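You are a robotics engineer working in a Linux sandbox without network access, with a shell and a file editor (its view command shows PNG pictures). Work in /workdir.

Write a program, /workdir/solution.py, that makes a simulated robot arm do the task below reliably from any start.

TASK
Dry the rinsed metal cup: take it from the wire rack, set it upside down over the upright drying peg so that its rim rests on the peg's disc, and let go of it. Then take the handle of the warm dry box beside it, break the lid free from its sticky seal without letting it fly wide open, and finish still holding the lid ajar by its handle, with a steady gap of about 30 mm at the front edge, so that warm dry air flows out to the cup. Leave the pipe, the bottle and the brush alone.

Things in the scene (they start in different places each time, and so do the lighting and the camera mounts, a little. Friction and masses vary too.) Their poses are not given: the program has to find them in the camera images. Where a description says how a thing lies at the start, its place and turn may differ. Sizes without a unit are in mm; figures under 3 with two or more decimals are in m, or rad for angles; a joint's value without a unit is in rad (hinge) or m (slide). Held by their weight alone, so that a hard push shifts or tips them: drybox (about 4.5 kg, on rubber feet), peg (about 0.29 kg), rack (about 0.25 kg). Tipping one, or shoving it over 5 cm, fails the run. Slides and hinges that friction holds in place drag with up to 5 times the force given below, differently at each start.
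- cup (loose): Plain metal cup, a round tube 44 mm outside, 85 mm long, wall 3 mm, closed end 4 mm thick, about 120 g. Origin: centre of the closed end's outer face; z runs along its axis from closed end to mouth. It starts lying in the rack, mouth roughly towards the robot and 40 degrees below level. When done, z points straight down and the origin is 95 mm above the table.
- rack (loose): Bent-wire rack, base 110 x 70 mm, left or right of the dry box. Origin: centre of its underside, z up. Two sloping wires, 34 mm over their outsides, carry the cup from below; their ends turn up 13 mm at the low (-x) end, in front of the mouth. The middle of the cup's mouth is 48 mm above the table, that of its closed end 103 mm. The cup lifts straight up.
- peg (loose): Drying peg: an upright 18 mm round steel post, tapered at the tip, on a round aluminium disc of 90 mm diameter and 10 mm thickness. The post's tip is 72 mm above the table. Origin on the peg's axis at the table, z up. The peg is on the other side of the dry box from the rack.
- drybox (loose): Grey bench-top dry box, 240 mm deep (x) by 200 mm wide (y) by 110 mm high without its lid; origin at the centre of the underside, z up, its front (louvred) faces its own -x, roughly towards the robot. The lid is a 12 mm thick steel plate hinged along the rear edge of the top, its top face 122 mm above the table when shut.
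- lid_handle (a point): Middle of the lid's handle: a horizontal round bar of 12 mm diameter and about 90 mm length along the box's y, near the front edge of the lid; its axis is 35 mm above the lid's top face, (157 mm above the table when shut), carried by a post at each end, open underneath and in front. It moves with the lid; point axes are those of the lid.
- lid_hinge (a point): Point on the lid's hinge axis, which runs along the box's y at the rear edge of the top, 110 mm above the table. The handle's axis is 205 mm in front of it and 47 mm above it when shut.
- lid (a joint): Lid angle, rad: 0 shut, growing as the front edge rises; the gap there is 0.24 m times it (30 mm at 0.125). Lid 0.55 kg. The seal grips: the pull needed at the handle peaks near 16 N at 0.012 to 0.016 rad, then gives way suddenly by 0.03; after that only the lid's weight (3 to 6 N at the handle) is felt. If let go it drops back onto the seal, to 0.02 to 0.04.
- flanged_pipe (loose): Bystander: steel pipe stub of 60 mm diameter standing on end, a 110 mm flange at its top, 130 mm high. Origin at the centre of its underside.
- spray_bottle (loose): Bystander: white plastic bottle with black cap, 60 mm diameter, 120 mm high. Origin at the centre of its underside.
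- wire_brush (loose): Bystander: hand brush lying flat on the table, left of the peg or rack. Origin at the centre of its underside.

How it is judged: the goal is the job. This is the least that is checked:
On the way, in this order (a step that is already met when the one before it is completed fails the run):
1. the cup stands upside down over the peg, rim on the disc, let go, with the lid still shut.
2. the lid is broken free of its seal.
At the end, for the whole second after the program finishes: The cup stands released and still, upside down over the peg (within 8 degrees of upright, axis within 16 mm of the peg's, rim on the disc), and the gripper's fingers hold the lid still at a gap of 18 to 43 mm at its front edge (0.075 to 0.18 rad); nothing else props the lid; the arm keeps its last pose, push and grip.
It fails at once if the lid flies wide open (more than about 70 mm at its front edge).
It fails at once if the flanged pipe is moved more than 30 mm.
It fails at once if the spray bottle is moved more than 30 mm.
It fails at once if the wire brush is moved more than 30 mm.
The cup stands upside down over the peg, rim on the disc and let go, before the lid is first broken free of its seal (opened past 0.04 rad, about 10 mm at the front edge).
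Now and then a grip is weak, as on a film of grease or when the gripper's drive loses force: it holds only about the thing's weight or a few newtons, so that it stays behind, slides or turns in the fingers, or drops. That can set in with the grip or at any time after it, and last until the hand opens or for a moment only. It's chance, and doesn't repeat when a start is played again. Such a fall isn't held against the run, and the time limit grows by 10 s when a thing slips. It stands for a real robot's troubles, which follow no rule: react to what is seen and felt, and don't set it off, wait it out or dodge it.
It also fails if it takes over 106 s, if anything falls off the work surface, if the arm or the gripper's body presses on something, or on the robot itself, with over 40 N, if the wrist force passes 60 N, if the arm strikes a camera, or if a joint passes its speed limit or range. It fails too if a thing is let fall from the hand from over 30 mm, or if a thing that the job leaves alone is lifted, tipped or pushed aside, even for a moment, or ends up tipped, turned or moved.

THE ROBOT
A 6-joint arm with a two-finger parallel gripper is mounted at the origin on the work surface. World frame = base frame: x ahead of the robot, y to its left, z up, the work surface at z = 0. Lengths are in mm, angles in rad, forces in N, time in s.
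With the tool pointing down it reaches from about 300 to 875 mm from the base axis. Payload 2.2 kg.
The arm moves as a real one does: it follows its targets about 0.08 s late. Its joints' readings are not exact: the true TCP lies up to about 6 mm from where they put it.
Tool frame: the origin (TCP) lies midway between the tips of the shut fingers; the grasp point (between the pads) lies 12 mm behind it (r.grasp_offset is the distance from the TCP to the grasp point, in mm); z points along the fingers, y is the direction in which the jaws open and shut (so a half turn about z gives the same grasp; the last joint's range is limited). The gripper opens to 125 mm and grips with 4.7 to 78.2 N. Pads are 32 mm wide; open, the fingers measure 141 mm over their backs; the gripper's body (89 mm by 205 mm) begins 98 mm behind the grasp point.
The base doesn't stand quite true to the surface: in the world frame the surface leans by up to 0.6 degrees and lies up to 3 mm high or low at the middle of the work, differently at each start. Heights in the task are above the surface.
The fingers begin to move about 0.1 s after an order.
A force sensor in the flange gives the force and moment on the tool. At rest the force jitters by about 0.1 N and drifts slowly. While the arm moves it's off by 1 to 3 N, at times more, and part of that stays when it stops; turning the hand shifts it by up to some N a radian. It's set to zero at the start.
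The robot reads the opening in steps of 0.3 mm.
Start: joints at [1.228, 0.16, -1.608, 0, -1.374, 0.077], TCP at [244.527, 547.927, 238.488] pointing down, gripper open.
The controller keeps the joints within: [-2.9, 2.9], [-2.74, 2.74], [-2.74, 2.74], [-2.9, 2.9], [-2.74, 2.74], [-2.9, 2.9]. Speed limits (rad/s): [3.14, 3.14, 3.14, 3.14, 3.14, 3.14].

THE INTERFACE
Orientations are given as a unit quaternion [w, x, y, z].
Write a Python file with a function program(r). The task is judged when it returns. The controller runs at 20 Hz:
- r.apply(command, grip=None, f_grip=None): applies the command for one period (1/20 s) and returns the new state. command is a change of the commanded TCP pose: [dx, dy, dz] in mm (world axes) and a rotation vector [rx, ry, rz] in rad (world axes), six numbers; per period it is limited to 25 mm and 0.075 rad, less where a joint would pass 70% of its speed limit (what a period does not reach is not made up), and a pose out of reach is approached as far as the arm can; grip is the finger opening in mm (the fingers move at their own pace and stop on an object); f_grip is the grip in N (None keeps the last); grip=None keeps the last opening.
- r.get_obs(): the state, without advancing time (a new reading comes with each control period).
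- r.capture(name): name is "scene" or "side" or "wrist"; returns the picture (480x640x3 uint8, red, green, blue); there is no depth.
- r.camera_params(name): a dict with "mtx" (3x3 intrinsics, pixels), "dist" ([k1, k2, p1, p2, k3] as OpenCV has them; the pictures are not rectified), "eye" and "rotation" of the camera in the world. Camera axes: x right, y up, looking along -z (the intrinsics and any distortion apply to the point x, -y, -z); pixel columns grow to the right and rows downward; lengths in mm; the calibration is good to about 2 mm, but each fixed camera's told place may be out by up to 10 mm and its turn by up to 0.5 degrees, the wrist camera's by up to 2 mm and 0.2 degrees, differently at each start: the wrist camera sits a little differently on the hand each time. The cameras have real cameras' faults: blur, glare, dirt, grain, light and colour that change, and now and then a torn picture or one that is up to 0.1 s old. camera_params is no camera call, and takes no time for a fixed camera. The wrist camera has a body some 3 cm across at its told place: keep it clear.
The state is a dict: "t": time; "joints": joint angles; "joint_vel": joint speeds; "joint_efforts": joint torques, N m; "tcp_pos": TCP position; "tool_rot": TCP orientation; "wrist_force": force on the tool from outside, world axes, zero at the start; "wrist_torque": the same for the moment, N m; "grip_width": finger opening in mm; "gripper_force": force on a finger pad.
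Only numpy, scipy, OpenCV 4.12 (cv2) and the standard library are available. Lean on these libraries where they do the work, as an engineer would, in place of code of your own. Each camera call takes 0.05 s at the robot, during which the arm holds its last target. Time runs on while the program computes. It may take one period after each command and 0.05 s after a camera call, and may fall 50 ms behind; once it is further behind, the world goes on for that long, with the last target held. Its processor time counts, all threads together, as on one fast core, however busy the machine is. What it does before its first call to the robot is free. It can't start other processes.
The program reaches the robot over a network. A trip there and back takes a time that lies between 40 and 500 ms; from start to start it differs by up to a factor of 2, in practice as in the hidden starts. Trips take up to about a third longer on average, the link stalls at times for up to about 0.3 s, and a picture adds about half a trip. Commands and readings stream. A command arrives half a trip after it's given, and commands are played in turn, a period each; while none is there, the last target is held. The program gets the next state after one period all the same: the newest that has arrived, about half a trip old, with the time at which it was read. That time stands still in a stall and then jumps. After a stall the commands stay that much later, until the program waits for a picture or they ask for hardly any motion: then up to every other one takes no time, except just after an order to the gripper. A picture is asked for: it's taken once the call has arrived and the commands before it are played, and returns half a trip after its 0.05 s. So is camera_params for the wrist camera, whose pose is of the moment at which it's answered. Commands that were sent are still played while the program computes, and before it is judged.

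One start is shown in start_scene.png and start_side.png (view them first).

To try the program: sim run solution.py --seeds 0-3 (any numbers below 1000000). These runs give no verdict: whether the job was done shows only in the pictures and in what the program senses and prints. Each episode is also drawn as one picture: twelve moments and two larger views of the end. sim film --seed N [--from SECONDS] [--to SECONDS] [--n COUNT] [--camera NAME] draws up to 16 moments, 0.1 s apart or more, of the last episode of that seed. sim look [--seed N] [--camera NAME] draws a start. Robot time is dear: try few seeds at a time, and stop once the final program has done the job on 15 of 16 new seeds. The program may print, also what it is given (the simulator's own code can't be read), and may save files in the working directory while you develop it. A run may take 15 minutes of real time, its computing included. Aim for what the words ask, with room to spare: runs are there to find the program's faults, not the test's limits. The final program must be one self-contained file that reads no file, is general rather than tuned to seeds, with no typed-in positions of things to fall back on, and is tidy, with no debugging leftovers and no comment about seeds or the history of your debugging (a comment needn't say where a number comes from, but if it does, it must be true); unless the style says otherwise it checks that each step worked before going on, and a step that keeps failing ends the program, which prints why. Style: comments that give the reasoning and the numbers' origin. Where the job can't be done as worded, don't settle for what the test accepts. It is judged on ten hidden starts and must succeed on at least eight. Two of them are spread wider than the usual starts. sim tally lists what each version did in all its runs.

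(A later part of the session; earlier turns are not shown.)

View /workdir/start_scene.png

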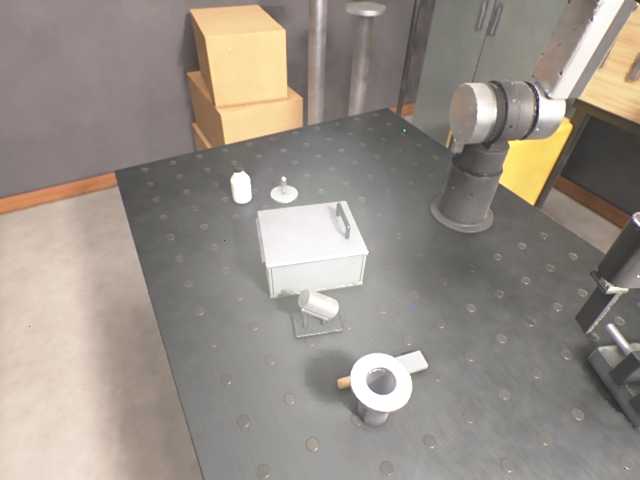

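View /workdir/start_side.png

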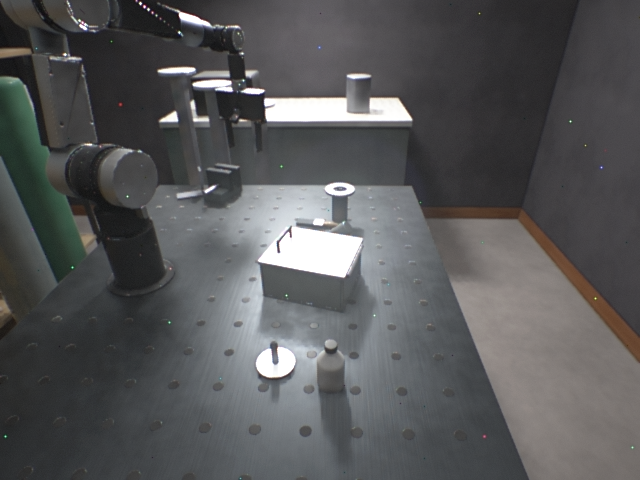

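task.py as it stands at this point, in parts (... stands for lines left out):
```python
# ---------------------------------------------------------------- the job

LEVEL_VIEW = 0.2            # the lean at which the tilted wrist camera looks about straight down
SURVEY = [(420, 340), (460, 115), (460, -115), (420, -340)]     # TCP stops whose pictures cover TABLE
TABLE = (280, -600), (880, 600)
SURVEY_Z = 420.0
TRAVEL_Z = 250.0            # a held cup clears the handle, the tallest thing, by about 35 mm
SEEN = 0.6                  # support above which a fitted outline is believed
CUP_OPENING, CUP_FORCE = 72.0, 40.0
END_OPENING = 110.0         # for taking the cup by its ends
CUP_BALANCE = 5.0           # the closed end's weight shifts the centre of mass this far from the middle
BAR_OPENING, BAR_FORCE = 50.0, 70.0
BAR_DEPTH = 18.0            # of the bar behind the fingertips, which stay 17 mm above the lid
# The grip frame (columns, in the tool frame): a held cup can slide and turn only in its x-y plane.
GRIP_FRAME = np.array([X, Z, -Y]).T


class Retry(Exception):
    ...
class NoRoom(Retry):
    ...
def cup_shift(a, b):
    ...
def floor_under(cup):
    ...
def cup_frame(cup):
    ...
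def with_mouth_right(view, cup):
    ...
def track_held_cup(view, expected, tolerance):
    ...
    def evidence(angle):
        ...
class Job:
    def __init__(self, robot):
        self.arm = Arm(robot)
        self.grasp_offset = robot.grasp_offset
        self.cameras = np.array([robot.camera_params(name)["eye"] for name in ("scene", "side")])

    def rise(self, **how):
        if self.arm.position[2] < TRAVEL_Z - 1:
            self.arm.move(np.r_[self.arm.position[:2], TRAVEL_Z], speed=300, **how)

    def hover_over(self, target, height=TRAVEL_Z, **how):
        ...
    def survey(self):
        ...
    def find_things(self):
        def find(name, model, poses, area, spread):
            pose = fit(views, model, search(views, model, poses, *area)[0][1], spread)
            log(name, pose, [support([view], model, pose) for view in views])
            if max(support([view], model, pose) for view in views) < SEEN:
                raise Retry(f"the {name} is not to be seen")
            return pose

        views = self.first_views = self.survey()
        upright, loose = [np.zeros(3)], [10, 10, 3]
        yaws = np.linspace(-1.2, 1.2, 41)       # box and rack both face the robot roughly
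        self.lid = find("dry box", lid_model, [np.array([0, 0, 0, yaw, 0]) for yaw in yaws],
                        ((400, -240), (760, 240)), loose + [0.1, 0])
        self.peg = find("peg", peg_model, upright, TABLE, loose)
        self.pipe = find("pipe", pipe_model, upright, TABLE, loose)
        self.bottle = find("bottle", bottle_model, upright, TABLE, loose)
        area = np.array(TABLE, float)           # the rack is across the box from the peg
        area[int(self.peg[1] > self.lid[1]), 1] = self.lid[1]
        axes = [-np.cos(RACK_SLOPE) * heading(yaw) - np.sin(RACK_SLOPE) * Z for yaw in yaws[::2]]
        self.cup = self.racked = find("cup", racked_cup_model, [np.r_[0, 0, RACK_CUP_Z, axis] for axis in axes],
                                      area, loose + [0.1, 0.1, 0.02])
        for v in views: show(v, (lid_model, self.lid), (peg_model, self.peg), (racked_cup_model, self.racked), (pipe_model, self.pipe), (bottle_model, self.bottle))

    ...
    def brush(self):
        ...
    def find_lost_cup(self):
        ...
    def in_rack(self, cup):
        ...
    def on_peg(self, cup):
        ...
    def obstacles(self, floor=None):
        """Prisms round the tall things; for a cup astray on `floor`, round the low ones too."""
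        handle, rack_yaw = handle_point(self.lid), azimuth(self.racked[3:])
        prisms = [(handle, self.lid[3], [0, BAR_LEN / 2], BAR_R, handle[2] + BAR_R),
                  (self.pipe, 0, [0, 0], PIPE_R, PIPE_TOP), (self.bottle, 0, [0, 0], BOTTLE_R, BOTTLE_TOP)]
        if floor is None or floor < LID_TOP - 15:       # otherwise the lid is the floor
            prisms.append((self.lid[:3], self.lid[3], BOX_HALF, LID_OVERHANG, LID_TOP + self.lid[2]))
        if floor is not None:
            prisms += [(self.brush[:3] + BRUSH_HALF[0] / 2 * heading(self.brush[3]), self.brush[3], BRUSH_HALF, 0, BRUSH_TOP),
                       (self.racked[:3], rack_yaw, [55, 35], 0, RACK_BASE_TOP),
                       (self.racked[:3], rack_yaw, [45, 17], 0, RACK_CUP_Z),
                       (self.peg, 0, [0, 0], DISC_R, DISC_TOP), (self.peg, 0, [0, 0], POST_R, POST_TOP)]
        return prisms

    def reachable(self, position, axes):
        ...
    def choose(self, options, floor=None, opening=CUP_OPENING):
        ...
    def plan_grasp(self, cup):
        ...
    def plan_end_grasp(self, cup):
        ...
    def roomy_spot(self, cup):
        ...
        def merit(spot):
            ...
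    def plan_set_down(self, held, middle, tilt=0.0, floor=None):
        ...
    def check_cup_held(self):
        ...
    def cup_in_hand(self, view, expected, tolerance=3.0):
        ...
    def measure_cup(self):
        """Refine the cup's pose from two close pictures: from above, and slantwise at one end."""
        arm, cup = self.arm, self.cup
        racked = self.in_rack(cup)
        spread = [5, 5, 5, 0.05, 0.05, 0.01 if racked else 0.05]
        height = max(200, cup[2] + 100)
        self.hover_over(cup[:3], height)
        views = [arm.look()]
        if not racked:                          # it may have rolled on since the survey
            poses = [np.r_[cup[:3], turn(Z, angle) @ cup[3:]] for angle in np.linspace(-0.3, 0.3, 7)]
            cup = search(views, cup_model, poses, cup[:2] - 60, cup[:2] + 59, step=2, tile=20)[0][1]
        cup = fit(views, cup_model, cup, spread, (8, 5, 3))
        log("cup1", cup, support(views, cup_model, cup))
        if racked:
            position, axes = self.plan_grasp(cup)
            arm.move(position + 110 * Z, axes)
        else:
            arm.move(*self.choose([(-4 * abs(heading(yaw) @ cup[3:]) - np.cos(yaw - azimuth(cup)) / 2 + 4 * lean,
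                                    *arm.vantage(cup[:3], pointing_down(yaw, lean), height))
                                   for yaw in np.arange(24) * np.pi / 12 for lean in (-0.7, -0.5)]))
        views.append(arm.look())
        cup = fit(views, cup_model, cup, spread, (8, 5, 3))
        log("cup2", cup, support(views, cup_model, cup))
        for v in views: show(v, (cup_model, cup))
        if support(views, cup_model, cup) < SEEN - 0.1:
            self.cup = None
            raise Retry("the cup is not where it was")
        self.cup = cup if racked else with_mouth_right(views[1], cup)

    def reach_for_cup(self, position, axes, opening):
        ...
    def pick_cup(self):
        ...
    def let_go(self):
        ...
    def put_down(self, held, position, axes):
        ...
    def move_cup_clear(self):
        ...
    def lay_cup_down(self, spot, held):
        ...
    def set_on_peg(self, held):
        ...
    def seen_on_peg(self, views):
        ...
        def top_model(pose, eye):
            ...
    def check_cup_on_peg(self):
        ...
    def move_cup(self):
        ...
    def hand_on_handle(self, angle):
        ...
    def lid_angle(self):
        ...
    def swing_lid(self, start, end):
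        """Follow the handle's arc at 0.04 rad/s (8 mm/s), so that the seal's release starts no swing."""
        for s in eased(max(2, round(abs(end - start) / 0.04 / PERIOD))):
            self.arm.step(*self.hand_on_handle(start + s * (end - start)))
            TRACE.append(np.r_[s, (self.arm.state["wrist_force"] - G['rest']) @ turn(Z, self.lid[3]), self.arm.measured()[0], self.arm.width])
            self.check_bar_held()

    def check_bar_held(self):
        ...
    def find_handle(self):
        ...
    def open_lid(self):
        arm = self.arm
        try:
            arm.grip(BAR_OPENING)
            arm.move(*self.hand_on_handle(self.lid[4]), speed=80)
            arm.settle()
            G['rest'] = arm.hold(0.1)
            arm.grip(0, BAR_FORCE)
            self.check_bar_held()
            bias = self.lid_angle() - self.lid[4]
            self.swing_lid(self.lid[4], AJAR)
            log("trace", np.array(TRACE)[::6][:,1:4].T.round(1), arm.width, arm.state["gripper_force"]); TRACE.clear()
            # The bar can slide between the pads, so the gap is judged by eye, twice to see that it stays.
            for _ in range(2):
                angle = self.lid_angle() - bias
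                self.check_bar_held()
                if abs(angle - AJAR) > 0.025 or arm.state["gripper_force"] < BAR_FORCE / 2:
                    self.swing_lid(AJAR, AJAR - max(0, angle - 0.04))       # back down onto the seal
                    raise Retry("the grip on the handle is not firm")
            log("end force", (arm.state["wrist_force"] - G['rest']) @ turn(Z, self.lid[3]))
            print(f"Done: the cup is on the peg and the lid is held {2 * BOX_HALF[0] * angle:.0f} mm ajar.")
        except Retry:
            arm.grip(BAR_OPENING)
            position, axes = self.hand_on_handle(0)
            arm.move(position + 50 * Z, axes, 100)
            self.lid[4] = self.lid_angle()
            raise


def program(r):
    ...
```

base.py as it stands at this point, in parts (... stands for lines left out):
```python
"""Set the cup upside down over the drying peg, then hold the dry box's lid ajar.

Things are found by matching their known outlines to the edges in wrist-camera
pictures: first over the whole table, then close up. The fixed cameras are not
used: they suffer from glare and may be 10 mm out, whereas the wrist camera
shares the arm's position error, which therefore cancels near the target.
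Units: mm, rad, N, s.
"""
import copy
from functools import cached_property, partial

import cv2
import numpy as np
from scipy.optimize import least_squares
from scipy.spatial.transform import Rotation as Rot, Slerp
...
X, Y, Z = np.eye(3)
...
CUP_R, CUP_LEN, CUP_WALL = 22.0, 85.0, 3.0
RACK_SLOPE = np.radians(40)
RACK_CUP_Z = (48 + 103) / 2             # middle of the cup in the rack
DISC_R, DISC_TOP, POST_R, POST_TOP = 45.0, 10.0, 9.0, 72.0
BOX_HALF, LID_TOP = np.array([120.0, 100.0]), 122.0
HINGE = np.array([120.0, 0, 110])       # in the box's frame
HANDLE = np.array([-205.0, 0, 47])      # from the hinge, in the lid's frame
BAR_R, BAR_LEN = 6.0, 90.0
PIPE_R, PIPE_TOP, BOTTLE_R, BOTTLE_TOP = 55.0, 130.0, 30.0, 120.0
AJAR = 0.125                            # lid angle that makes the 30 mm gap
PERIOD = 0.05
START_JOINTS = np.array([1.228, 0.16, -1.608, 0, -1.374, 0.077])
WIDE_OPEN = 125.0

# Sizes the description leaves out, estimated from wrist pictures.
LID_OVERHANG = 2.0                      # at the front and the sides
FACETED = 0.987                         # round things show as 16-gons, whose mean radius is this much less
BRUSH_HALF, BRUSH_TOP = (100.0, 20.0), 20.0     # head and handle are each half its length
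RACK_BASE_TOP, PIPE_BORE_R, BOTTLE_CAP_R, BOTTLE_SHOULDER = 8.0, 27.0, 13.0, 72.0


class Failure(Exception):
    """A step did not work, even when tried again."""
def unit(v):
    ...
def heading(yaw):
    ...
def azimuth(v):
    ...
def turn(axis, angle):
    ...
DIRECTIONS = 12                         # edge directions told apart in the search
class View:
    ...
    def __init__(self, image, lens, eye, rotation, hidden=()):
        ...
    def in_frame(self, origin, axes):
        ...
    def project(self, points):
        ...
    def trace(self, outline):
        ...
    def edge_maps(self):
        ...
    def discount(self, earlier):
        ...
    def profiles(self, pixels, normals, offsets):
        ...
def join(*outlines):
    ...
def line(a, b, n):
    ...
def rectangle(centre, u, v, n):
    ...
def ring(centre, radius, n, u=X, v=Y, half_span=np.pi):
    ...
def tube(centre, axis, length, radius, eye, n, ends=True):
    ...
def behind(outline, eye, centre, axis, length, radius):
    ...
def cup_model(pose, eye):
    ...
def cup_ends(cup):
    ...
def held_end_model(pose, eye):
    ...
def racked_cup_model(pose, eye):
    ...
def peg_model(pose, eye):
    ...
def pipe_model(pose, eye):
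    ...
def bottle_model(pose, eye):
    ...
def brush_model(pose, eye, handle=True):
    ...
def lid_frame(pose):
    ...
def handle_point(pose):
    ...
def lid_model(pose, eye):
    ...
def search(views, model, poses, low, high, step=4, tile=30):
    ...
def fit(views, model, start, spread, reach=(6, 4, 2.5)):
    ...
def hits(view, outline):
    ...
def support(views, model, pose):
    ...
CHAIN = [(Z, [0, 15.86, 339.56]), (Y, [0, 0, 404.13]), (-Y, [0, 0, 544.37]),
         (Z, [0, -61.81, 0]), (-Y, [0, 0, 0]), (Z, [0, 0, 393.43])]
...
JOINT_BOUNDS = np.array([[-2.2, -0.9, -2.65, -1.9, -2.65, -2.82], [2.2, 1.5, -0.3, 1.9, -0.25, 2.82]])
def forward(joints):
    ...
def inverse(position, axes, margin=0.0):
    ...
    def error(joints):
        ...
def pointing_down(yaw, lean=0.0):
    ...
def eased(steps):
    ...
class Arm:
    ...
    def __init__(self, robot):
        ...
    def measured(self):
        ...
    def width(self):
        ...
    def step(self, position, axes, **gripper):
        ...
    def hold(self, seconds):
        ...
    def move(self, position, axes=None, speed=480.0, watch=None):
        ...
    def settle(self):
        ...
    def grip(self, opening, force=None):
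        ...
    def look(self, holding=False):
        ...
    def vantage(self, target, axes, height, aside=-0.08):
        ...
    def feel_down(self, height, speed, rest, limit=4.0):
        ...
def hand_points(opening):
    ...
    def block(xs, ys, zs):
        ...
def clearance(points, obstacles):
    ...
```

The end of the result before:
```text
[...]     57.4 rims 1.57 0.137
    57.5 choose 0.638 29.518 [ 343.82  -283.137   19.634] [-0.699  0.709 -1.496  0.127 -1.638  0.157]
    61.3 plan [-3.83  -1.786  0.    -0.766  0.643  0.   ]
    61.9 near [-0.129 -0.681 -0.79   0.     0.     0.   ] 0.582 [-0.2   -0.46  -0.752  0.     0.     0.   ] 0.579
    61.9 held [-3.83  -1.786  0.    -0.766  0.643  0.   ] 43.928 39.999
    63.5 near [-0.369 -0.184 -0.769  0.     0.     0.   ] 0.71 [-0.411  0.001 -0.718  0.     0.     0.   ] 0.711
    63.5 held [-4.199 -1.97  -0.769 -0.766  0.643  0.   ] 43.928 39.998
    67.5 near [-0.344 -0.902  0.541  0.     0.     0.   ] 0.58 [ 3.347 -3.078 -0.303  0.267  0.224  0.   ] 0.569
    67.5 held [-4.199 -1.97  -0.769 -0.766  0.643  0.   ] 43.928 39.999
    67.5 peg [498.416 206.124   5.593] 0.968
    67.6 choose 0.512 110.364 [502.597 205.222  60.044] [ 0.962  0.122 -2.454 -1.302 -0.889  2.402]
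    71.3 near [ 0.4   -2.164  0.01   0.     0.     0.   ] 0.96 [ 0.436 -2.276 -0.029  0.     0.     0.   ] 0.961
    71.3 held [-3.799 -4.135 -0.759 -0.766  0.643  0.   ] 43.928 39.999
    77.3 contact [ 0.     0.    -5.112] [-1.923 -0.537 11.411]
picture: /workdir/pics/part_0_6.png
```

```bash
cd /workdir; python3 - <<'E'
import re
def rep(a,b):
    global s
    assert a in s,a
    s=s.replace(a,b)
def block(a,b,new):
    global s
    i=s.index(a); j=s.index(b,i); s=s[:i]+new+s[j:]
s=open('base.py').read()+open('task.py').read()
s=''.join(l for l in s.splitlines(True) if not re.match(r"\s*(log\(|for v in views: show|TRACE|G\[)",l))
block("        if not racked:                          # it may","        if racked:\n            position",'''        cup = fit(views, cup_model, cup, spread, (8, 5, 3))
        if not racked and support(views, cup_model, cup) < SEEN:        # it has rolled on meanwhile
            poses = [np.r_[self.cup[:3], turn(Z, angle) @ self.cup[3:]] for angle in np.linspace(-0.3, 0.3, 7)]
            cup = search(views, cup_model, poses, cup[:2] - 60, cup[:2] + 59, step=2, tile=20)[0][1]
            cup = fit(views, cup_model, cup, spread)
''')
rep('''        def find(name, model, poses, area, spread):
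            pose = fit(views, model, search(views, model, poses, *area)[0][1], spread)
            if max(support([view], model, pose) for view in views) < SEEN:
                raise Retry(f"the {name} is not to be seen")
            return pose
''','''        def find(name, model, poses, area, spread, needed=True):
            pose = fit(views, model, search(views, model, poses, *area)[0][1], spread)
            if max(support([view], model, pose) for view in views) > SEEN:
                return pose
            if needed:
                raise Retry(f"the {name} is not to be seen")
            return None
''')
rep('''        self.pipe = find("pipe", pipe_model, upright, TABLE, loose)
        self.bottle = find("bottle", bottle_model, upright, TABLE, loose)
''','''        # A bystander that stands outside the pictures is out of the hand's way too.
        pipe = find("pipe", pipe_model, upright, TABLE, loose, needed=False)
        bottle = find("bottle", bottle_model, upright, TABLE, loose, needed=False)
        self.bystanders = [(pose, 0, [0, 0], radius, top) for pose, radius, top in
                           ((pipe, PIPE_R, PIPE_TOP), (bottle, BOTTLE_R, BOTTLE_TOP)) if pose is not None]
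''')
rep('''handle[2] + BAR_R),
                  (self.pipe, 0, [0, 0], PIPE_R, PIPE_TOP), (self.bottle, 0, [0, 0], BOTTLE_R, BOTTLE_TOP)]''','''handle[2] + BAR_R), *self.bystanders]''')
rep('''Follow the handle's arc at 0.04 rad/s (8 mm/s), so''','''Follow the handle's arc at a mean 0.04 rad/s (8 mm/s), so''')
rep("            bias = self.lid_angle() - self.lid[4]\n","            bias = self.lid_angle() - self.lid[4]       # the camera's error from this place\n")
rep('''        self.cameras = np.array([robot.camera_params(name)["eye"] for name in ("scene", "side")])
''','''        self.cameras = np.array([robot.camera_params(name)["eye"] for name in ("scene", "side")])
        self.first_views = self.bystanders = self.lid = self.peg = None
        self.racked = None                      # the cup's pose in the rack
        self.cup = None                         # its present pose, while that is known
        self.side = 1                           # which way the hand turns to the handle
''')
rep('''pictures: first over the whole table, then close up. The fixed cameras are not
used: they suffer from glare and may be 10 mm out, whereas the wrist camera
shares the arm's position error, which therefore cancels near the target.''','''pictures: first over the whole table, then close up. The fixed cameras' pictures
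are not used: they suffer from glare and may be 10 mm out, whereas the wrist camera
shares the arm's position error, which therefore largely cancels near the target.
Each step is checked by sight or touch and tried again if the grip has slipped.''')
rep("SEEN = 0.6                  # support above which a fitted outline is believed","SEEN = 0.6                  # support to believe a fit: true ones mostly score over 0.75, clutter 0.3 to 0.6")
rep("CUP_OPENING, CUP_FORCE = 72.0, 40.0","CUP_OPENING, CUP_FORCE = 72.0, 40.0     # 14 mm to spare on each side; the cup weighs 1.2 N")
rep("BAR_OPENING, BAR_FORCE = 50.0, 70.0","BAR_OPENING, BAR_FORCE = 50.0, 70.0     # near full force, as friction alone carries the seal's 16 N")
rep("# round things show as 16-gons, whose mean radius is this much less","# round things look faceted; this is a 16-gon's mean radius")
open('solution.py','w').write(s)
E
cat > t6.py <<'E'
from solution import *
import collections
rng=np.random.default_rng(0);bad=collections.Counter();n=0
class A(Arm):
    def __init__(s): s.camera_at=np.array([70.3,24.3,-206]); s.position,s.axes=forward(START_JOINTS)
    def step(s,p,a,**k):
        if np.linalg.norm(p-s.position)>25 or Rot.from_matrix(a@s.axes.T).magnitude()>.075: raise Failure('cut')
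        s.position,s.axes=p,a
while n<250:
    j=Job.__new__(Job);j.arm=a=A();j.grasp_offset=11.5;j.cameras=np.array([[885,634,815],[629,-989,691]])
    U=rng.uniform;sd=rng.choice([-1,1])
    j.lid=np.array([U(460,680),U(-150,130),0,U(-.85,.6),0]);j.peg=np.array([U(360,690),sd*U(140,470),0]);y=U(-.9,.6)
    j.racked=c=np.r_[U(360,680),-sd*U(140,460),75.5,-np.cos(RACK_SLOPE)*heading(y)-np.sin(RACK_SLOPE)*Z]
    j.bystanders=[(np.array([U(580,760),U(250,480),0]),0,[0,0],55,130),(np.array([U(540,740),-U(250,500),0]),0,[0,0],30,120)]
    if clearance(j.peg[None],j.obstacles())<60 or clearance(c[None,:3],j.obstacles())<65: continue
    n+=1
    try:
        st='hover';j.hover_over(c[:3],200);st='grasp';p,ax=j.plan_grasp(c);a.move(p+110*Z,ax);a.move(p);f=ax@GRIP_FRAME;h=np.r_[(c[:3]-p)@f,c[3:]@f];j.rise()
        st='hoverpeg';j.hover_over(j.peg);st='place';p,ax=j.plan_set_down(h,j.peg+52.5*Z);a.move(p,ax);j.rise()
        st='check';a.look=lambda:None;j.seen_on_peg=lambda v:True;j.check_cup_on_peg()
        st='lid';j.side=1 if j.lid[3]<azimuth(j.lid) else -1;p,ax=j.hand_on_handle(0);a.move(p+120*Z,ax);a.move(p);a.move(*j.hand_on_handle(AJAR))
    except (Failure,Retry) as e: bad[st]+=1;print(st,e,c.round(1)[:2],round(y,2),j.peg.round(),j.lid.round(1))
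print(bad)
E
python3 t6.py | tail -30; sed -n '/the job$/,$p' solution.py
```

```text
check the arm cannot reach [295. 176. 250.] [ 375.7 -197.5] 0.11 [403. 396.   0.] [ 6.349e+02 -1.014e+02  0.000e+00 -2.000e-01  0.000e+00]
check the arm cannot reach [ 285. -101.  250.] [558.4 416.3] -0.22 [ 396. -382.    0.] [ 4.88e+02 -1.12e+01  0.00e+00 -1.00e-01  0.00e+00]
check the arm cannot reach [295. 141. 250.] [ 412.6 -418.2] -0.56 [403. 361.   0.] [ 6.631e+02 -4.110e+01  0.000e+00 -2.000e-01  0.000e+00]
check the arm cannot reach [ 255. -164.  250.] [475.3 301.6] 0.18 [ 366. -445.    0.] [ 6.370e+02 -1.213e+02  0.000e+00 -4.000e-01  0.000e+00]
check the arm cannot reach [283.  32. 250.] [ 596.1 -444.5] 0.38 [390. 251.   0.] [6.247e+02 6.570e+01 0.000e+00 3.000e-01 0.000e+00]
check the arm cannot reach [ 280. -112.  250.] [461.2 238. ] -0.71 [ 391. -393.    0.] [ 6.716e+02 -1.370e+02  0.000e+00  5.000e-01  0.000e+00]
place there is no room for the hand [576.7 268. ] 0.08 [ 613. -288.    0.] [ 5.425e+02 -1.300e+02  0.000e+00  4.000e-01  0.000e+00]
check the arm cannot reach [268. -78. 250.] [525.7 398.8] 0.29 [ 379. -359.    0.] [ 6.003e+02  7.500e+01  0.000e+00 -5.000e-01  0.000e+00]
hoverpeg the arm cannot reach [ 258. -130.  250.] [464.  412.3] -0.38 [ 367. -163.    0.] [641.5  79.6   0.   -0.8   0. ]
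check the arm cannot reach [ 263. -154.  250.] [528.4 246.2] -0.36 [ 374. -435.    0.] [ 4.953e+02 -5.500e+00  0.000e+00 -4.000e-01  0.000e+00]
check the arm cannot reach [271. 243. 250.] [ 439.7 -396. ] 0.31 [379. 463.   0.] [ 6.604e+02  3.610e+01  0.000e+00 -2.000e-01  0.000e+00]
check the arm cannot reach [287. -44. 250.] [536.9 309.6] -0.38 [ 398. -324.    0.] [644.6  51.9   0.   -0.    0. ]
check the arm cannot reach [ 286. -132.  250.] [475.7 318.6] -0.2 [ 398. -412.    0.] [5.064e+02 1.480e+01 0.000e+00 1.000e-01 0.000e+00]
check the arm cannot reach [ 254. -178.  250.] [493.  259.2] -0.02 [ 365. -459.    0.] [ 505.1 -139.1    0.    -0.7    0. ]
check the arm cannot reach [261. -65. 250.] [374.  311.8] -0.4 [ 372. -345.    0.] [ 6.688e+02 -4.600e+01  0.000e+00 -5.000e-01  0.000e+00]
check the arm cannot reach [277. 124. 250.] [ 482.1 -441.6] -0.86 [385. 344.   0.] [ 487.9 -108.8    0.     0.5    0. ]
check the arm cannot reach [257. 225. 250.] [ 407.8 -418.6] 0.56 [364. 444.   0.] [ 5.792e+02 -2.160e+01  0.000e+00  4.000e-01  0.000e+00]
check the arm cannot reach [ 265. -147.  250.] [658.2 211.9] 0.33 [ 376. -428.    0.] [ 4.685e+02 -1.100e+02  0.000e+00 -4.000e-01  0.000e+00]
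check the arm cannot reach [287. 171. 250.] [ 490.9 -243.6] 0.46 [395. 391.   0.] [ 6.726e+02  3.320e+01  0.000e+00 -2.000e-01  0.000e+00]
check the arm cannot reach [259. -44. 250.] [435.5 405.2] -0.19 [ 370. -324.    0.] [ 5.934e+02 -6.500e+01  0.000e+00 -1.000e-01  0.000e+00]
check the arm cannot reach [ 267. -109.  250.] [487.6 435.7] -0.44 [ 378. -389.    0.] [ 5.273e+02  1.242e+02  0.000e+00 -2.000e-01  0.000e+00]
check the arm cannot reach [286. 196. 250.] [ 380.7 -321.7] -0.66 [394. 416.   0.] [4.73e+02 3.10e+00 0.00e+00 3.00e-01 0.00e+00]
check the arm cannot reach [ 277. -132.  250.] [583.9 223.1] -0.26 [ 388. -412.    0.] [ 4.618e+02 -6.000e-01  0.000e+00 -1.000e-01  0.000e+00]
check the arm cannot reach [279. 225. 250.] [ 649.9 -347.8] -0.85 [386. 445.   0.] [ 6.278e+02 -4.170e+01  0.000e+00  5.000e-01  0.000e+00]
hoverpeg the arm cannot reach [ 277. -125.  250.] [405.3 404.6] -0.18 [ 387. -154.    0.] [625.   76.3   0.   -0.7   0. ]
check the arm cannot reach [281. 196. 250.] [ 419.5 -436.5] 0.06 [389. 415.   0.] [ 4.897e+02  2.930e+01  0.000e+00 -4.000e-01  0.000e+00]
check the arm cannot reach [276. 203. 250.] [ 471.9 -450.4] -0.6 [384. 423.   0.] [559.8 -45.3   0.   -0.7   0. ]
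check the arm cannot reach [278. -31. 250.] [594.2 434.3] -0.59 [ 390. -311.    0.] [ 6.006e+02  1.100e+01  0.000e+00 -2.000e-01  0.000e+00]
hoverpeg the arm cannot reach [ 268. -116.  250.] [444.8 263.8] -0.18 [ 378. -143.    0.] [ 6.681e+02 -4.110e+01  0.000e+00 -1.000e-01  0.000e+00]
Counter({'check': 41, 'hoverpeg': 4, 'place': 1})
# ---------------------------------------------------------------- the job

LEVEL_VIEW = 0.2            # the lean at which the tilted wrist camera looks about straight down
SURVEY = [(420, 340), (460, 115), (460, -115), (420, -340)]     # TCP stops whose pictures cover TABLE
TABLE = (280, -600), (880, 600)
SURVEY_Z = 420.0
TRAVEL_Z = 250.0            # a held cup clears the handle, the tallest thing, by about 35 mm
SEEN = 0.6                  # support to believe a fit: true ones mostly score over 0.75, clutter 0.3 to 0.6
CUP_OPENING, CUP_FORCE = 72.0, 40.0     # 14 mm to spare on each side; the cup weighs 1.2 N
END_OPENING = 110.0         # for taking the cup by its ends
CUP_BALANCE = 5.0           # the closed end's weight shifts the centre of mass this far from the middle
BAR_OPENING, BAR_FORCE = 50.0, 70.0     # near full force, as friction alone carries the seal's 16 N
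BAR_DEPTH = 18.0            # of the bar behind the fingertips, which stay 17 mm above the lid
# The grip frame (columns, in the tool frame): a held cup can slide and turn only in its x-y plane.
GRIP_FRAME = np.array([X, Z, -Y]).T


class Retry(Exception):
    """A step went wrong in a way that a fresh look and a fresh grip may mend."""


class NoRoom(Retry):
    """No hand pose for the purpose is both within reach and clear of the surroundings."""


def cup_shift(a, b):
    return np.linalg.norm(cup_ends(a) - cup_ends(b), axis=1).max()


def floor_under(cup):
    return cup_ends(cup)[:, 2].min() - CUP_R * np.linalg.norm(unit(cup[3:])[:2])


def cup_frame(cup):
    """Axes with z towards the closed end and y level."""
    z = -unit(cup[3:])
    y = unit(np.cross(Z, z if abs(z[2]) < 0.95 else cup[:3]))
    y = unit(y - (y @ z) * z)
    return np.array([np.cross(y, z), y, z]).T


def with_mouth_right(view, cup):
    """The outline is the same either way round; only the mouth has a second, inner rim."""
    seen = fit([view], cup_model, cup, [2, 2, 1, 0.02, 0.02, 0.02], (3, 2))
    x, y, z = cup_frame(seen).T
    near = np.sign((view.eye - cup[:3]) @ z) * z
    outer, inner = (view.trace(ring(seen[:3] + CUP_LEN / 2 * near, r, 48, x, y))[:2] for r in (CUP_R, CUP_R - CUP_WALL))
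    # Only where the wall shows widest does the inner rim stand clear of the outer one's blur.
    wide = np.argsort(np.abs(np.sum((outer[0] - inner[0]) * outer[1], 1)))[-16:]
    outer, inner = (np.median(view.profiles(*rim, np.array([-0.5, 0, 0.5])).max(1)[wide]) for rim in (outer, inner))
    is_mouth = inner > 0.7 + 0.1 * outer
    return np.r_[cup[:3], unit(cup[3:]) * np.sign(cup[3:] @ near) * (1 if is_mouth else -1)]


def track_held_cup(view, expected, tolerance):
    """The held cup's pose, from a view in the grip frame.

    The camera looks nearly along the cup. The near end is sharp and shows any slip
    (3 mm for a turn of 5 degrees), so the cup's direction is only measured afresh,
    from the faint sliver of the far end, if the near end has moved by `tolerance`.
    """
    way = np.sign(expected[4])
    before = np.r_[expected[:3] - way * CUP_LEN / 2 * expected[3:], way * expected[3:]]
    spread = [3, 3, 1.5, 0, 0, 0]
    near = fit([view], held_end_model, before, spread, (10, 5, 2.5))
    share = support([view], held_end_model, near)
    turned = [np.r_[before[:3], turn(Z, angle) @ before[3:]] for angle in (-0.7, -0.35, 0, 0.35)]
    other = search([view], held_end_model, turned, (-40, -60), (59, 19), step=1, tile=20)[0][1]
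    other = fit([view], held_end_model, other, spread)
    if support([view], held_end_model, other) > max(SEEN, share + 0.15):
        near = other
    elif share < SEEN:
        return expected
    if np.linalg.norm(np.cross(near[:3] - before[:3], unit(before[:3] - view.eye))) < tolerance:
        return np.r_[near[:3] + CUP_LEN / 2 * before[3:], expected[3:]]

    def evidence(angle):
        axis = turn(Z, angle) @ before[3:]
        far = held_end_model(np.r_[near[:3] + CUP_LEN * axis, axis], view.eye)
        seen = np.sum(hits(view, behind(far, view.eye, near[:3], axis, 0, CUP_R - 1)) - 0.55)
        slide = np.cross(expected[:3] - near[:3], axis)[2]
        return seen - (angle / 0.4) ** 2 - (slide / 8) ** 2        # in doubt, the least slip

    angles = np.arange(-1, 0.6, 0.015)
    axis = turn(Z, max(angles, key=evidence)) @ before[3:]
    return np.r_[near[:3] + CUP_LEN / 2 * axis, way * axis]


class Job:
    def __init__(self, robot):
        self.arm = Arm(robot)
        self.grasp_offset = robot.grasp_offset
        self.cameras = np.array([robot.camera_params(name)["eye"] for name in ("scene", "side")])
        self.first_views = self.bystanders = self.lid = self.peg = None
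        self.racked = None                      # the cup's pose in the rack
        self.cup = None                         # its present pose, while that is known
        self.side = 1                           # which way the hand turns to the handle

    def rise(self, **how):
        if self.arm.position[2] < TRAVEL_Z - 1:
            self.arm.move(np.r_[self.arm.position[:2], TRAVEL_Z], speed=300, **how)

    def hover_over(self, target, height=TRAVEL_Z, **how):
        lean = np.interp(np.linalg.norm(target[:2]), [280, 400], [-0.2, LEVEL_VIEW])    # keeps the wrist off the base
        self.arm.move(*self.arm.vantage(target, pointing_down(azimuth(target), lean), height), **how)

    # ------------------------------------------------------------ finding things

    def survey(self):
        order = 1 if self.arm.position[1] > 0 else -1       # begin at the nearer end
        views = []
        for x, y in SURVEY[::order]:
            self.arm.move(np.array([x, y, SURVEY_Z]), pointing_down(np.arctan2(y, x) / 2, LEVEL_VIEW))
            views.append(self.arm.look())
        return views[::order]

    def find_things(self):
        def find(name, model, poses, area, spread, needed=True):
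            pose = fit(views, model, search(views, model, poses, *area)[0][1], spread)
            if max(support([view], model, pose) for view in views) > SEEN:
                return pose
            if needed:
                raise Retry(f"the {name} is not to be seen")
            return None

        views = self.first_views = self.survey()
        upright, loose = [np.zeros(3)], [10, 10, 3]
        yaws = np.linspace(-1.2, 1.2, 41)       # box and rack both face the robot roughly
        self.lid = find("dry box", lid_model, [np.array([0, 0, 0, yaw, 0]) for yaw in yaws],
                        ((400, -240), (760, 240)), loose + [0.1, 0])
        self.peg = find("peg", peg_model, upright, TABLE, loose)
        # A bystander that stands outside the pictures is out of the hand's way too.
        pipe = find("pipe", pipe_model, upright, TABLE, loose, needed=False)
        bottle = find("bottle", bottle_model, upright, TABLE, loose, needed=False)
        self.bystanders = [(pose, 0, [0, 0], radius, top) for pose, radius, top in
                           ((pipe, PIPE_R, PIPE_TOP), (bottle, BOTTLE_R, BOTTLE_TOP)) if pose is not None]
        area = np.array(TABLE, float)           # the rack is across the box from the peg
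        area[int(self.peg[1] > self.lid[1]), 1] = self.lid[1]
        axes = [-np.cos(RACK_SLOPE) * heading(yaw) - np.sin(RACK_SLOPE) * Z for yaw in yaws[::2]]
        self.cup = self.racked = find("cup", racked_cup_model, [np.r_[0, 0, RACK_CUP_Z, axis] for axis in axes],
                                      area, loose + [0.1, 0.1, 0.02])

    @cached_property
    def brush(self):
        """Only needed if the cup goes astray. The head is a rectangle, with the handle at either end."""
        views = self.first_views
        head = search(views, partial(brush_model, handle=False),
                      [np.array([0, 0, 0, yaw]) for yaw in np.arange(20) * np.pi / 20], (TABLE[0][0], self.lid[1]), TABLE[1])
        poses = [fit(views, brush_model, pose + [0, 0, 0, flip], [8, 8, 0, 0.1]) for _, pose in head[:4] for flip in (0, np.pi)]
        return max(poses, key=partial(support, views, brush_model))

    def find_lost_cup(self):
        """Look on the peg and in the rack, then for new edges: lying or standing, on table, lid or disc."""
        views = self.survey()
        peg = search(views, peg_model, [self.peg], self.peg[:2] - 60, self.peg[:2] + 59)[0][1]
        self.peg = fit(views, peg_model, peg, [5, 5, 1])        # the falling cup may have nudged it
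        if self.seen_on_peg(views):
            return np.r_[self.peg + (DISC_TOP + CUP_LEN / 2) * Z, -Z]
        cup = fit(views, cup_model, self.racked, [5, 5, 3, 0.05, 0.05, 0.02])
        if support(views, cup_model, cup) > 0.85 * support(self.first_views, cup_model, self.racked):
            return cup
        for view, earlier in zip(views, self.first_views):
            view.discount(earlier)
        found = []
        for floor, area in ((0, TABLE), (LID_TOP, (self.lid[:2] - 170, self.lid[:2] + 170)),
                            (DISC_TOP, (self.peg[:2] - 60, self.peg[:2] + 59))):
            poses = [np.r_[0, 0, floor + CUP_R, heading(yaw)] for yaw in np.arange(16) * np.pi / 16]
            found += search(views, cup_model, poses + [np.r_[0, 0, floor + CUP_LEN / 2, -Z]], *area)
        for f in sorted(found, key=lambda f: -f[0])[:5]: log("cand", *f)
        cup = fit(views, cup_model, max(found, key=lambda f: f[0])[1], [8, 8, 5, 0.1, 0.1, 0.05])
        if max(support([view], cup_model, cup) for view in views) < SEEN:
            raise Retry("the cup is not to be seen")
        return cup

    def in_rack(self, cup):
        return cup_shift(cup, self.racked) < 25

    def on_peg(self, cup):
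        # The post's play in the cup is 10 mm; a cup beside the post is at least 31 mm off.
        off = cup[:3] - self.peg - (DISC_TOP + CUP_LEN / 2) * Z
        return np.linalg.norm(off[:2]) < 16 and abs(off[2]) < 12 and abs(unit(cup[3:])[2]) > 0.98

    # ------------------------------------------------------------ planning

    def obstacles(self, floor=None):
        """Prisms round the tall things; for a cup astray on `floor`, round the low ones too."""
        handle, rack_yaw = handle_point(self.lid), azimuth(self.racked[3:])
        prisms = [(handle, self.lid[3], [0, BAR_LEN / 2], BAR_R, handle[2] + BAR_R), *self.bystanders]
        if floor is None or floor < LID_TOP - 15:       # otherwise the lid is the floor
            prisms.append((self.lid[:3], self.lid[3], BOX_HALF, LID_OVERHANG, LID_TOP + self.lid[2]))
        if floor is not None:
            prisms += [(self.brush[:3] + BRUSH_HALF[0] / 2 * heading(self.brush[3]), self.brush[3], BRUSH_HALF, 0, BRUSH_TOP),
                       (self.racked[:3], rack_yaw, [55, 35], 0, RACK_BASE_TOP),
                       (self.racked[:3], rack_yaw, [45, 17], 0, RACK_CUP_Z),
                       (self.peg, 0, [0, 0], DISC_R, DISC_TOP), (self.peg, 0, [0, 0], POST_R, POST_TOP)]
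        return prisms

    def reachable(self, position, axes):
        """With joint range to spare, and with the wrist well away from the fixed cameras."""
< truncated lines 230-259 >
...          axes = frame @ pointing_down(roll, lean)
                tilt = np.arccos(np.clip(-axes[2, 2], -1, 1))
                if tilt < 0.95:
                    twist = 1 - unit(axes[:2, 0]) @ unit(cup[:2])
                    cost = (lean ** 2 + tilt ** 2) / 2 + abs(axes[2, 1]) + twist / 4
                    options.append((cost, balance + depth * axes[:, 2], axes))
        return self.choose(options, None if racked else floor_under(cup))

    def plan_end_grasp(self, cup):
        """Jaws on the two ends of a lying cup, which takes no room beside it."""
        options = []
        for yaw in azimuth(cup[3:]) + np.array([-0.5, 0.5]) * np.pi:
            for lean in np.linspace(-0.6, 0.6, 7):
                axes = pointing_down(yaw, lean)
                options += [(lean ** 2 + abs(off) / 10 - np.cos(yaw - azimuth(cup)) / 4,
                             cup[:3] + 5 * axes[:, 2] + off * heading(yaw), axes) for off in (-6, 0, 6)]
        return self.choose(options, floor_under(cup), END_OPENING)

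    def roomy_spot(self, cup):
        """Where the middle of the lying cup should go: close by, in easy reach, with room for the hand."""
        floor = floor_under(cup)
        floor = self.lid[2] if floor > LID_TOP - 15 else floor
        obstacles, steps = self.obstacles(floor), np.arange(-280, 281, 35)

        def merit(spot):
            return (min(clearance(spot[None], obstacles), 125) - np.linalg.norm(spot[:2] - cup[:2]) / 4
                    - max(0, abs(np.linalg.norm(spot[:2]) - 500) - 80))

        return max((np.array([cup[0] + x, cup[1] + y, floor + CUP_R]) for x in steps for y in steps), key=merit)

    def plan_set_down(self, held, middle, tilt=0.0, floor=None):
        """TCP pose that puts the held cup's middle at `middle`, its mouth `tilt` from straight down."""
        offset, axis = GRIP_FRAME @ held[:3], GRIP_FRAME @ held[3:]
        lean = -np.arctan2(axis[0], axis[2])
        options = []
        for swing in np.radians(np.arange(-165, 181, 15)):
            axes = pointing_down(azimuth(middle) + swing, lean - np.sign(lean) * tilt)
            change = Rot.from_matrix(axes @ self.arm.axes.T).magnitude()
            options.append((change / 2, middle - axes @ offset, axes))
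        return self.choose(options, floor)

    # ------------------------------------------------------------ the cup

    def check_cup_held(self):
        if abs(self.arm.width - 2 * CUP_R) > 6:
            raise Retry("the cup is not between the fingers")

    def cup_in_hand(self, view, expected, tolerance=3.0):
        self.check_cup_held()
        position, axes = self.arm.measured()
        view = view.in_frame(position, axes @ GRIP_FRAME)
        held = track_held_cup(view, expected, tolerance)
        return held

    def measure_cup(self):
        """Refine the cup's pose from two close pictures: from above, and slantwise at one end."""
        arm, cup = self.arm, self.cup
        racked = self.in_rack(cup)
        spread = [5, 5, 5, 0.05, 0.05, 0.01 if racked else 0.05]
        height = max(200, cup[2] + 100)
        self.hover_over(cup[:3], height)
        views = [arm.look()]
        cup = fit(views, cup_model, cup, spread, (8, 5, 3))
        if not racked and support(views, cup_model, cup) < SEEN:        # it has rolled on meanwhile
            poses = [np.r_[self.cup[:3], turn(Z, angle) @ self.cup[3:]] for angle in np.linspace(-0.3, 0.3, 7)]
            cup = search(views, cup_model, poses, cup[:2] - 60, cup[:2] + 59, step=2, tile=20)[0][1]
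            cup = fit(views, cup_model, cup, spread)
        if racked:
            position, axes = self.plan_grasp(cup)
            arm.move(position + 110 * Z, axes)
        else:
            arm.move(*self.choose([(-4 * abs(heading(yaw) @ cup[3:]) - np.cos(yaw - azimuth(cup)) / 2 + 4 * lean,
                                    *arm.vantage(cup[:3], pointing_down(yaw, lean), height))
                                   for yaw in np.arange(24) * np.pi / 12 for lean in (-0.7, -0.5)]))
        views.append(arm.look())
        cup = fit(views, cup_model, cup, spread, (8, 5, 3))
        if support(views, cup_model, cup) < SEEN - 0.1:
            self.cup = None
            raise Retry("the cup is not where it was")
        self.cup = cup if racked else with_mouth_right(views[1], cup)

    def reach_for_cup(self, position, axes, opening):
        arm = self.arm
        arm.step(arm.position, arm.axes, grip=opening)
        arm.move(np.r_[position[:2], arm.position[2]], axes)
        arm.grip(opening)
        arm.move(position, speed=150)
        arm.settle()

    def pick_cup(self):
        """Grip the cup, test the grip and lift it to travel height; returns its pose in the grip frame."""
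        arm = self.arm
        self.reach_for_cup(*self.plan_grasp(self.cup), CUP_OPENING)
        arm.grip(0, CUP_FORCE)
        self.check_cup_held()
        position, frame = arm.position, arm.axes @ GRIP_FRAME
        planned = np.r_[(self.cup[:3] - position) @ frame, unit(self.cup[3:]) @ frame]
        gripped = self.cup_in_hand(arm.look(holding=True), planned, tolerance=8)
        arm.move(position + 20 * Z, speed=50, watch=self.check_cup_held)
        held = self.cup_in_hand(arm.look(holding=True), gripped)
        if cup_shift(held, gripped) > 8 or arm.state["gripper_force"] < CUP_FORCE / 2:
            arm.feel_down(position[2], 12, arm.hold(0.2))
            raise Retry("the grip on the cup is not firm")
        self.cup = None
        self.rise(watch=self.check_cup_held)
        return held

    def let_go(self):
        self.arm.grip(min(WIDE_OPEN, max(CUP_OPENING, self.arm.width + END_OPENING - CUP_LEN)))
        self.rise()
        self.arm.step(self.arm.position, self.arm.axes, grip=WIDE_OPEN)

    def put_down(self, held, position, axes):
        """Lower the held cup onto the table at the given TCP pose and let go."""
        arm, frame = self.arm, axes @ GRIP_FRAME
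        arm.move(np.r_[position[:2], TRAVEL_Z], axes)
        arm.move(position + 10 * Z, speed=300)
        arm.settle()
        arm.feel_down(position[2] - 10, 10, arm.hold(0.2))
        self.cup = np.r_[position + frame @ held[:3], frame @ held[3:]]
        self.let_go()

    def move_cup_clear(self):
        """A cup that has rolled against something is first carried into the open by its ends."""
        arm, cup = self.arm, self.cup
        if abs(unit(cup[3:])[2]) > 0.3:
            raise NoRoom("there is no room for the hand")
        position, axes = self.plan_end_grasp(cup)
        frame, spot = axes @ GRIP_FRAME, self.roomy_spot(cup)
        # On the way its mouth is turned towards the robot, which suits the next grip.
        goal = self.choose([(swing @ cup[3:] @ unit(spot), spot + swing @ (position - cup[:3]), swing @ axes)
                            for swing in (turn(Z, angle) for angle in np.arange(12) * np.pi / 6)],
                           spot[2] - CUP_R, END_OPENING)
        self.reach_for_cup(position, axes, END_OPENING)
        arm.grip(0, CUP_FORCE)
        self.cup = None
        if abs(arm.width - CUP_LEN) > 6:
            raise Retry("the cup's ends are not between the fingers")
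        self.rise()
        self.put_down(np.r_[(cup[:3] - position) @ frame, unit(cup[3:]) @ frame], *goal)

    def lay_cup_down(self, spot, held):
        self.put_down(held, *self.plan_set_down(held, spot, np.pi / 2, spot[2] - CUP_R - 3))

    def set_on_peg(self, held):
        arm, watch = self.arm, self.check_cup_held
        self.hover_over(self.peg, speed=400, watch=watch)
        view = arm.look(holding=True)
        held = self.cup_in_hand(view, held)
        peg = fit([view], peg_model, self.peg, [5, 5, 2], (10, 5, 3))
        if support([view], peg_model, peg) > SEEN:
            self.peg = peg
        post = POST_TOP - DISC_TOP
        catches = 0
        for _ in range(5):
            position, axes = self.plan_set_down(held, self.peg + (DISC_TOP + CUP_LEN / 2) * Z)
            if not np.allclose(axes, arm.axes, atol=0.2):
                self.rise(watch=watch)
            arm.move(np.r_[position[:2], max(arm.position[2], position[2] + post + 12)], axes, 250, watch)
            arm.move(position + (post + 12) * Z, speed=250, watch=watch)
            planned, held = held, self.cup_in_hand(arm.look(holding=True), held)
            if cup_shift(held, planned) > 6:
                continue
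            # The link's delay lets the hand run on for some 0.4 s after a touch, so it creeps
            # where a touch may come: at the post's tip and at the disc.
            rest = arm.hold(0.25)
            for height, speed in ((post - 14, 14), (8, 35), (-20, 7)):
                if arm.feel_down(position[2] + height, speed, rest):
                    break
            if arm.position[2] < position[2] + post - 20:
                return
            arm.move(position + (post + 25) * Z, speed=100, watch=watch)    # the rim caught on the post
            held = self.cup_in_hand(arm.look(holding=True), held)
            catches += 1
            if catches == 2:
                break
        self.rise(watch=watch)                  # it is not held as believed, so start afresh from the table
        self.lay_cup_down(self.roomy_spot(np.r_[self.peg + CUP_R * Z, X]), held)
        raise Retry("the cup does not go over the peg")

    def seen_on_peg(self, views):
        """Whether the cup's closed end shows above the peg.

        Only its outline against the table counts: in front of the disc the cup can be
        white on white, and the bare post and its shadow have edges much like the cup's.
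        """
        def top_model(pose, eye):
            points, tangents, _ = ring(pose, CUP_R, 40)
            on_disc = eye + (points - eye) * (eye[2] - self.peg[2] - DISC_TOP) / (eye[2] - pose[2])
            return points, tangents, np.linalg.norm((on_disc - self.peg)[:, :2], axis=1) > DISC_R + 5

        expected = self.peg + (DISC_TOP + CUP_LEN) * Z
        top = search(views, top_model, [expected], self.peg[:2] - 14, self.peg[:2] + 13, step=1, tile=28)[0][1]
        top = fit(views, top_model, top, [2, 2, 2], (3, 2))
        return support(views, top_model, top) > SEEN + 0.1

    def check_cup_on_peg(self):
        """Look at about 40 degrees from above the box, which shifts the cup's top off the disc."""
        side = np.sign(self.peg[1] - self.lid[1])
        axes = turn(X, 0.35 * side) @ pointing_down(0, LEVEL_VIEW)
        self.arm.move(*self.arm.vantage(self.peg + (DISC_TOP + CUP_LEN) * Z, axes, TRAVEL_Z, -0.4 * side))
        if not self.seen_on_peg([self.arm.look()]):
            raise Retry("the cup is not seen on the peg")

    def move_cup(self):
        try:
            if self.cup is None:
                self.cup = self.find_lost_cup()
                if self.on_peg(self.cup):
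                    return
            self.measure_cup()
            try:
                self.plan_grasp(self.cup)
            except NoRoom:
                self.move_cup_clear()
                self.measure_cup()
            if self.cup[5] > 0.7:               # mouth up: half a turn is too much for one grip
                self.lay_cup_down(self.roomy_spot(self.cup), self.pick_cup())
                self.measure_cup()
            self.set_on_peg(self.pick_cup())
        except Retry:
            self.let_go()
            raise
        self.let_go()
        self.check_cup_on_peg()

    # ------------------------------------------------------------ the lid

    def hand_on_handle(self, angle):
        """TCP pose square to the lid, with the jaws across the middle of the bar."""
        lid = np.r_[self.lid[:4], angle]
        axes = lid_frame(lid)[1] @ pointing_down(self.side * np.pi / 2)
        return handle_point(lid) + BAR_DEPTH * axes[:, 2], axes

    def lid_angle(self):
        """The lid's angle as seen now, whatever the hand has done to it."""
        views = [self.arm.look()]
        poses = [fit(views, lid_model, np.r_[self.lid[:4], angle], [0.5, 1, 0, 0.005, 0.03], (5, 3))
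                 for angle in np.arange(0, AJAR + 0.03, 0.025)]
        lid = max(poses, key=lambda pose: support(views, lid_model, pose))
        return lid[4]

    def swing_lid(self, start, end):
        """Follow the handle's arc at a mean 0.04 rad/s (8 mm/s), so that the seal's release starts no swing."""
        for s in eased(max(2, round(abs(end - start) / 0.04 / PERIOD))):
            self.arm.step(*self.hand_on_handle(start + s * (end - start)))
            self.check_bar_held()

    def check_bar_held(self):
        if abs(self.arm.width - 2 * BAR_R) > 3:
            raise Retry("the handle is not between the fingers")

    def find_handle(self):
        self.side = 1 if self.lid[3] < azimuth(self.lid) else -1    # the quarter turn that twists the wrist less
        views = []
        for height in (120, 50):
            position, axes = self.hand_on_handle(0)
            self.arm.move(position + height * Z, axes)
            views.append(self.arm.look())
            lid = fit(views, lid_model, self.lid, [5, 5, 2, 0.03, 0], (8, 5, 3))
            if support(views, lid_model, lid) < SEEN:
                raise Retry("the lid is not where it was")
            self.lid = lid

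    def open_lid(self):
        arm = self.arm
        try:
            arm.grip(BAR_OPENING)
            arm.move(*self.hand_on_handle(self.lid[4]), speed=80)
            arm.settle()
            arm.grip(0, BAR_FORCE)
            self.check_bar_held()
            bias = self.lid_angle() - self.lid[4]       # the camera's error from this place
            self.swing_lid(self.lid[4], AJAR)
            # The bar can slide between the pads, so the gap is judged by eye, twice to see that it stays.
            for _ in range(2):
                angle = self.lid_angle() - bias
                self.check_bar_held()
                if abs(angle - AJAR) > 0.025 or arm.state["gripper_force"] < BAR_FORCE / 2:
                    self.swing_lid(AJAR, AJAR - max(0, angle - 0.04))       # back down onto the seal
                    raise Retry("the grip on the handle is not firm")
            print(f"Done: the cup is on the peg and the lid is held {2 * BOX_HALF[0] * angle:.0f} mm ajar.")
        except Retry:
            arm.grip(BAR_OPENING)
            position, axes = self.hand_on_handle(0)
            arm.move(position + 50 * Z, axes, 100)
            self.lid[4] = self.lid_angle()
            raise


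def program(r):
    job = Job(r)
    try:
        for step, tries in ((job.find_things, 2), (job.move_cup, 5), (job.find_handle, 2), (job.open_lid, 4)):
            for tries_left in reversed(range(tries)):
                try:
                    step()
                    break
                except Retry as trouble:
                    if not tries_left:
                        raise Failure(f"{trouble}, after {tries} tries") from None
                    print(f"Trying again: {trouble}.")
    except Failure as failure:
        print(f"Stopped: {failure}.")
```

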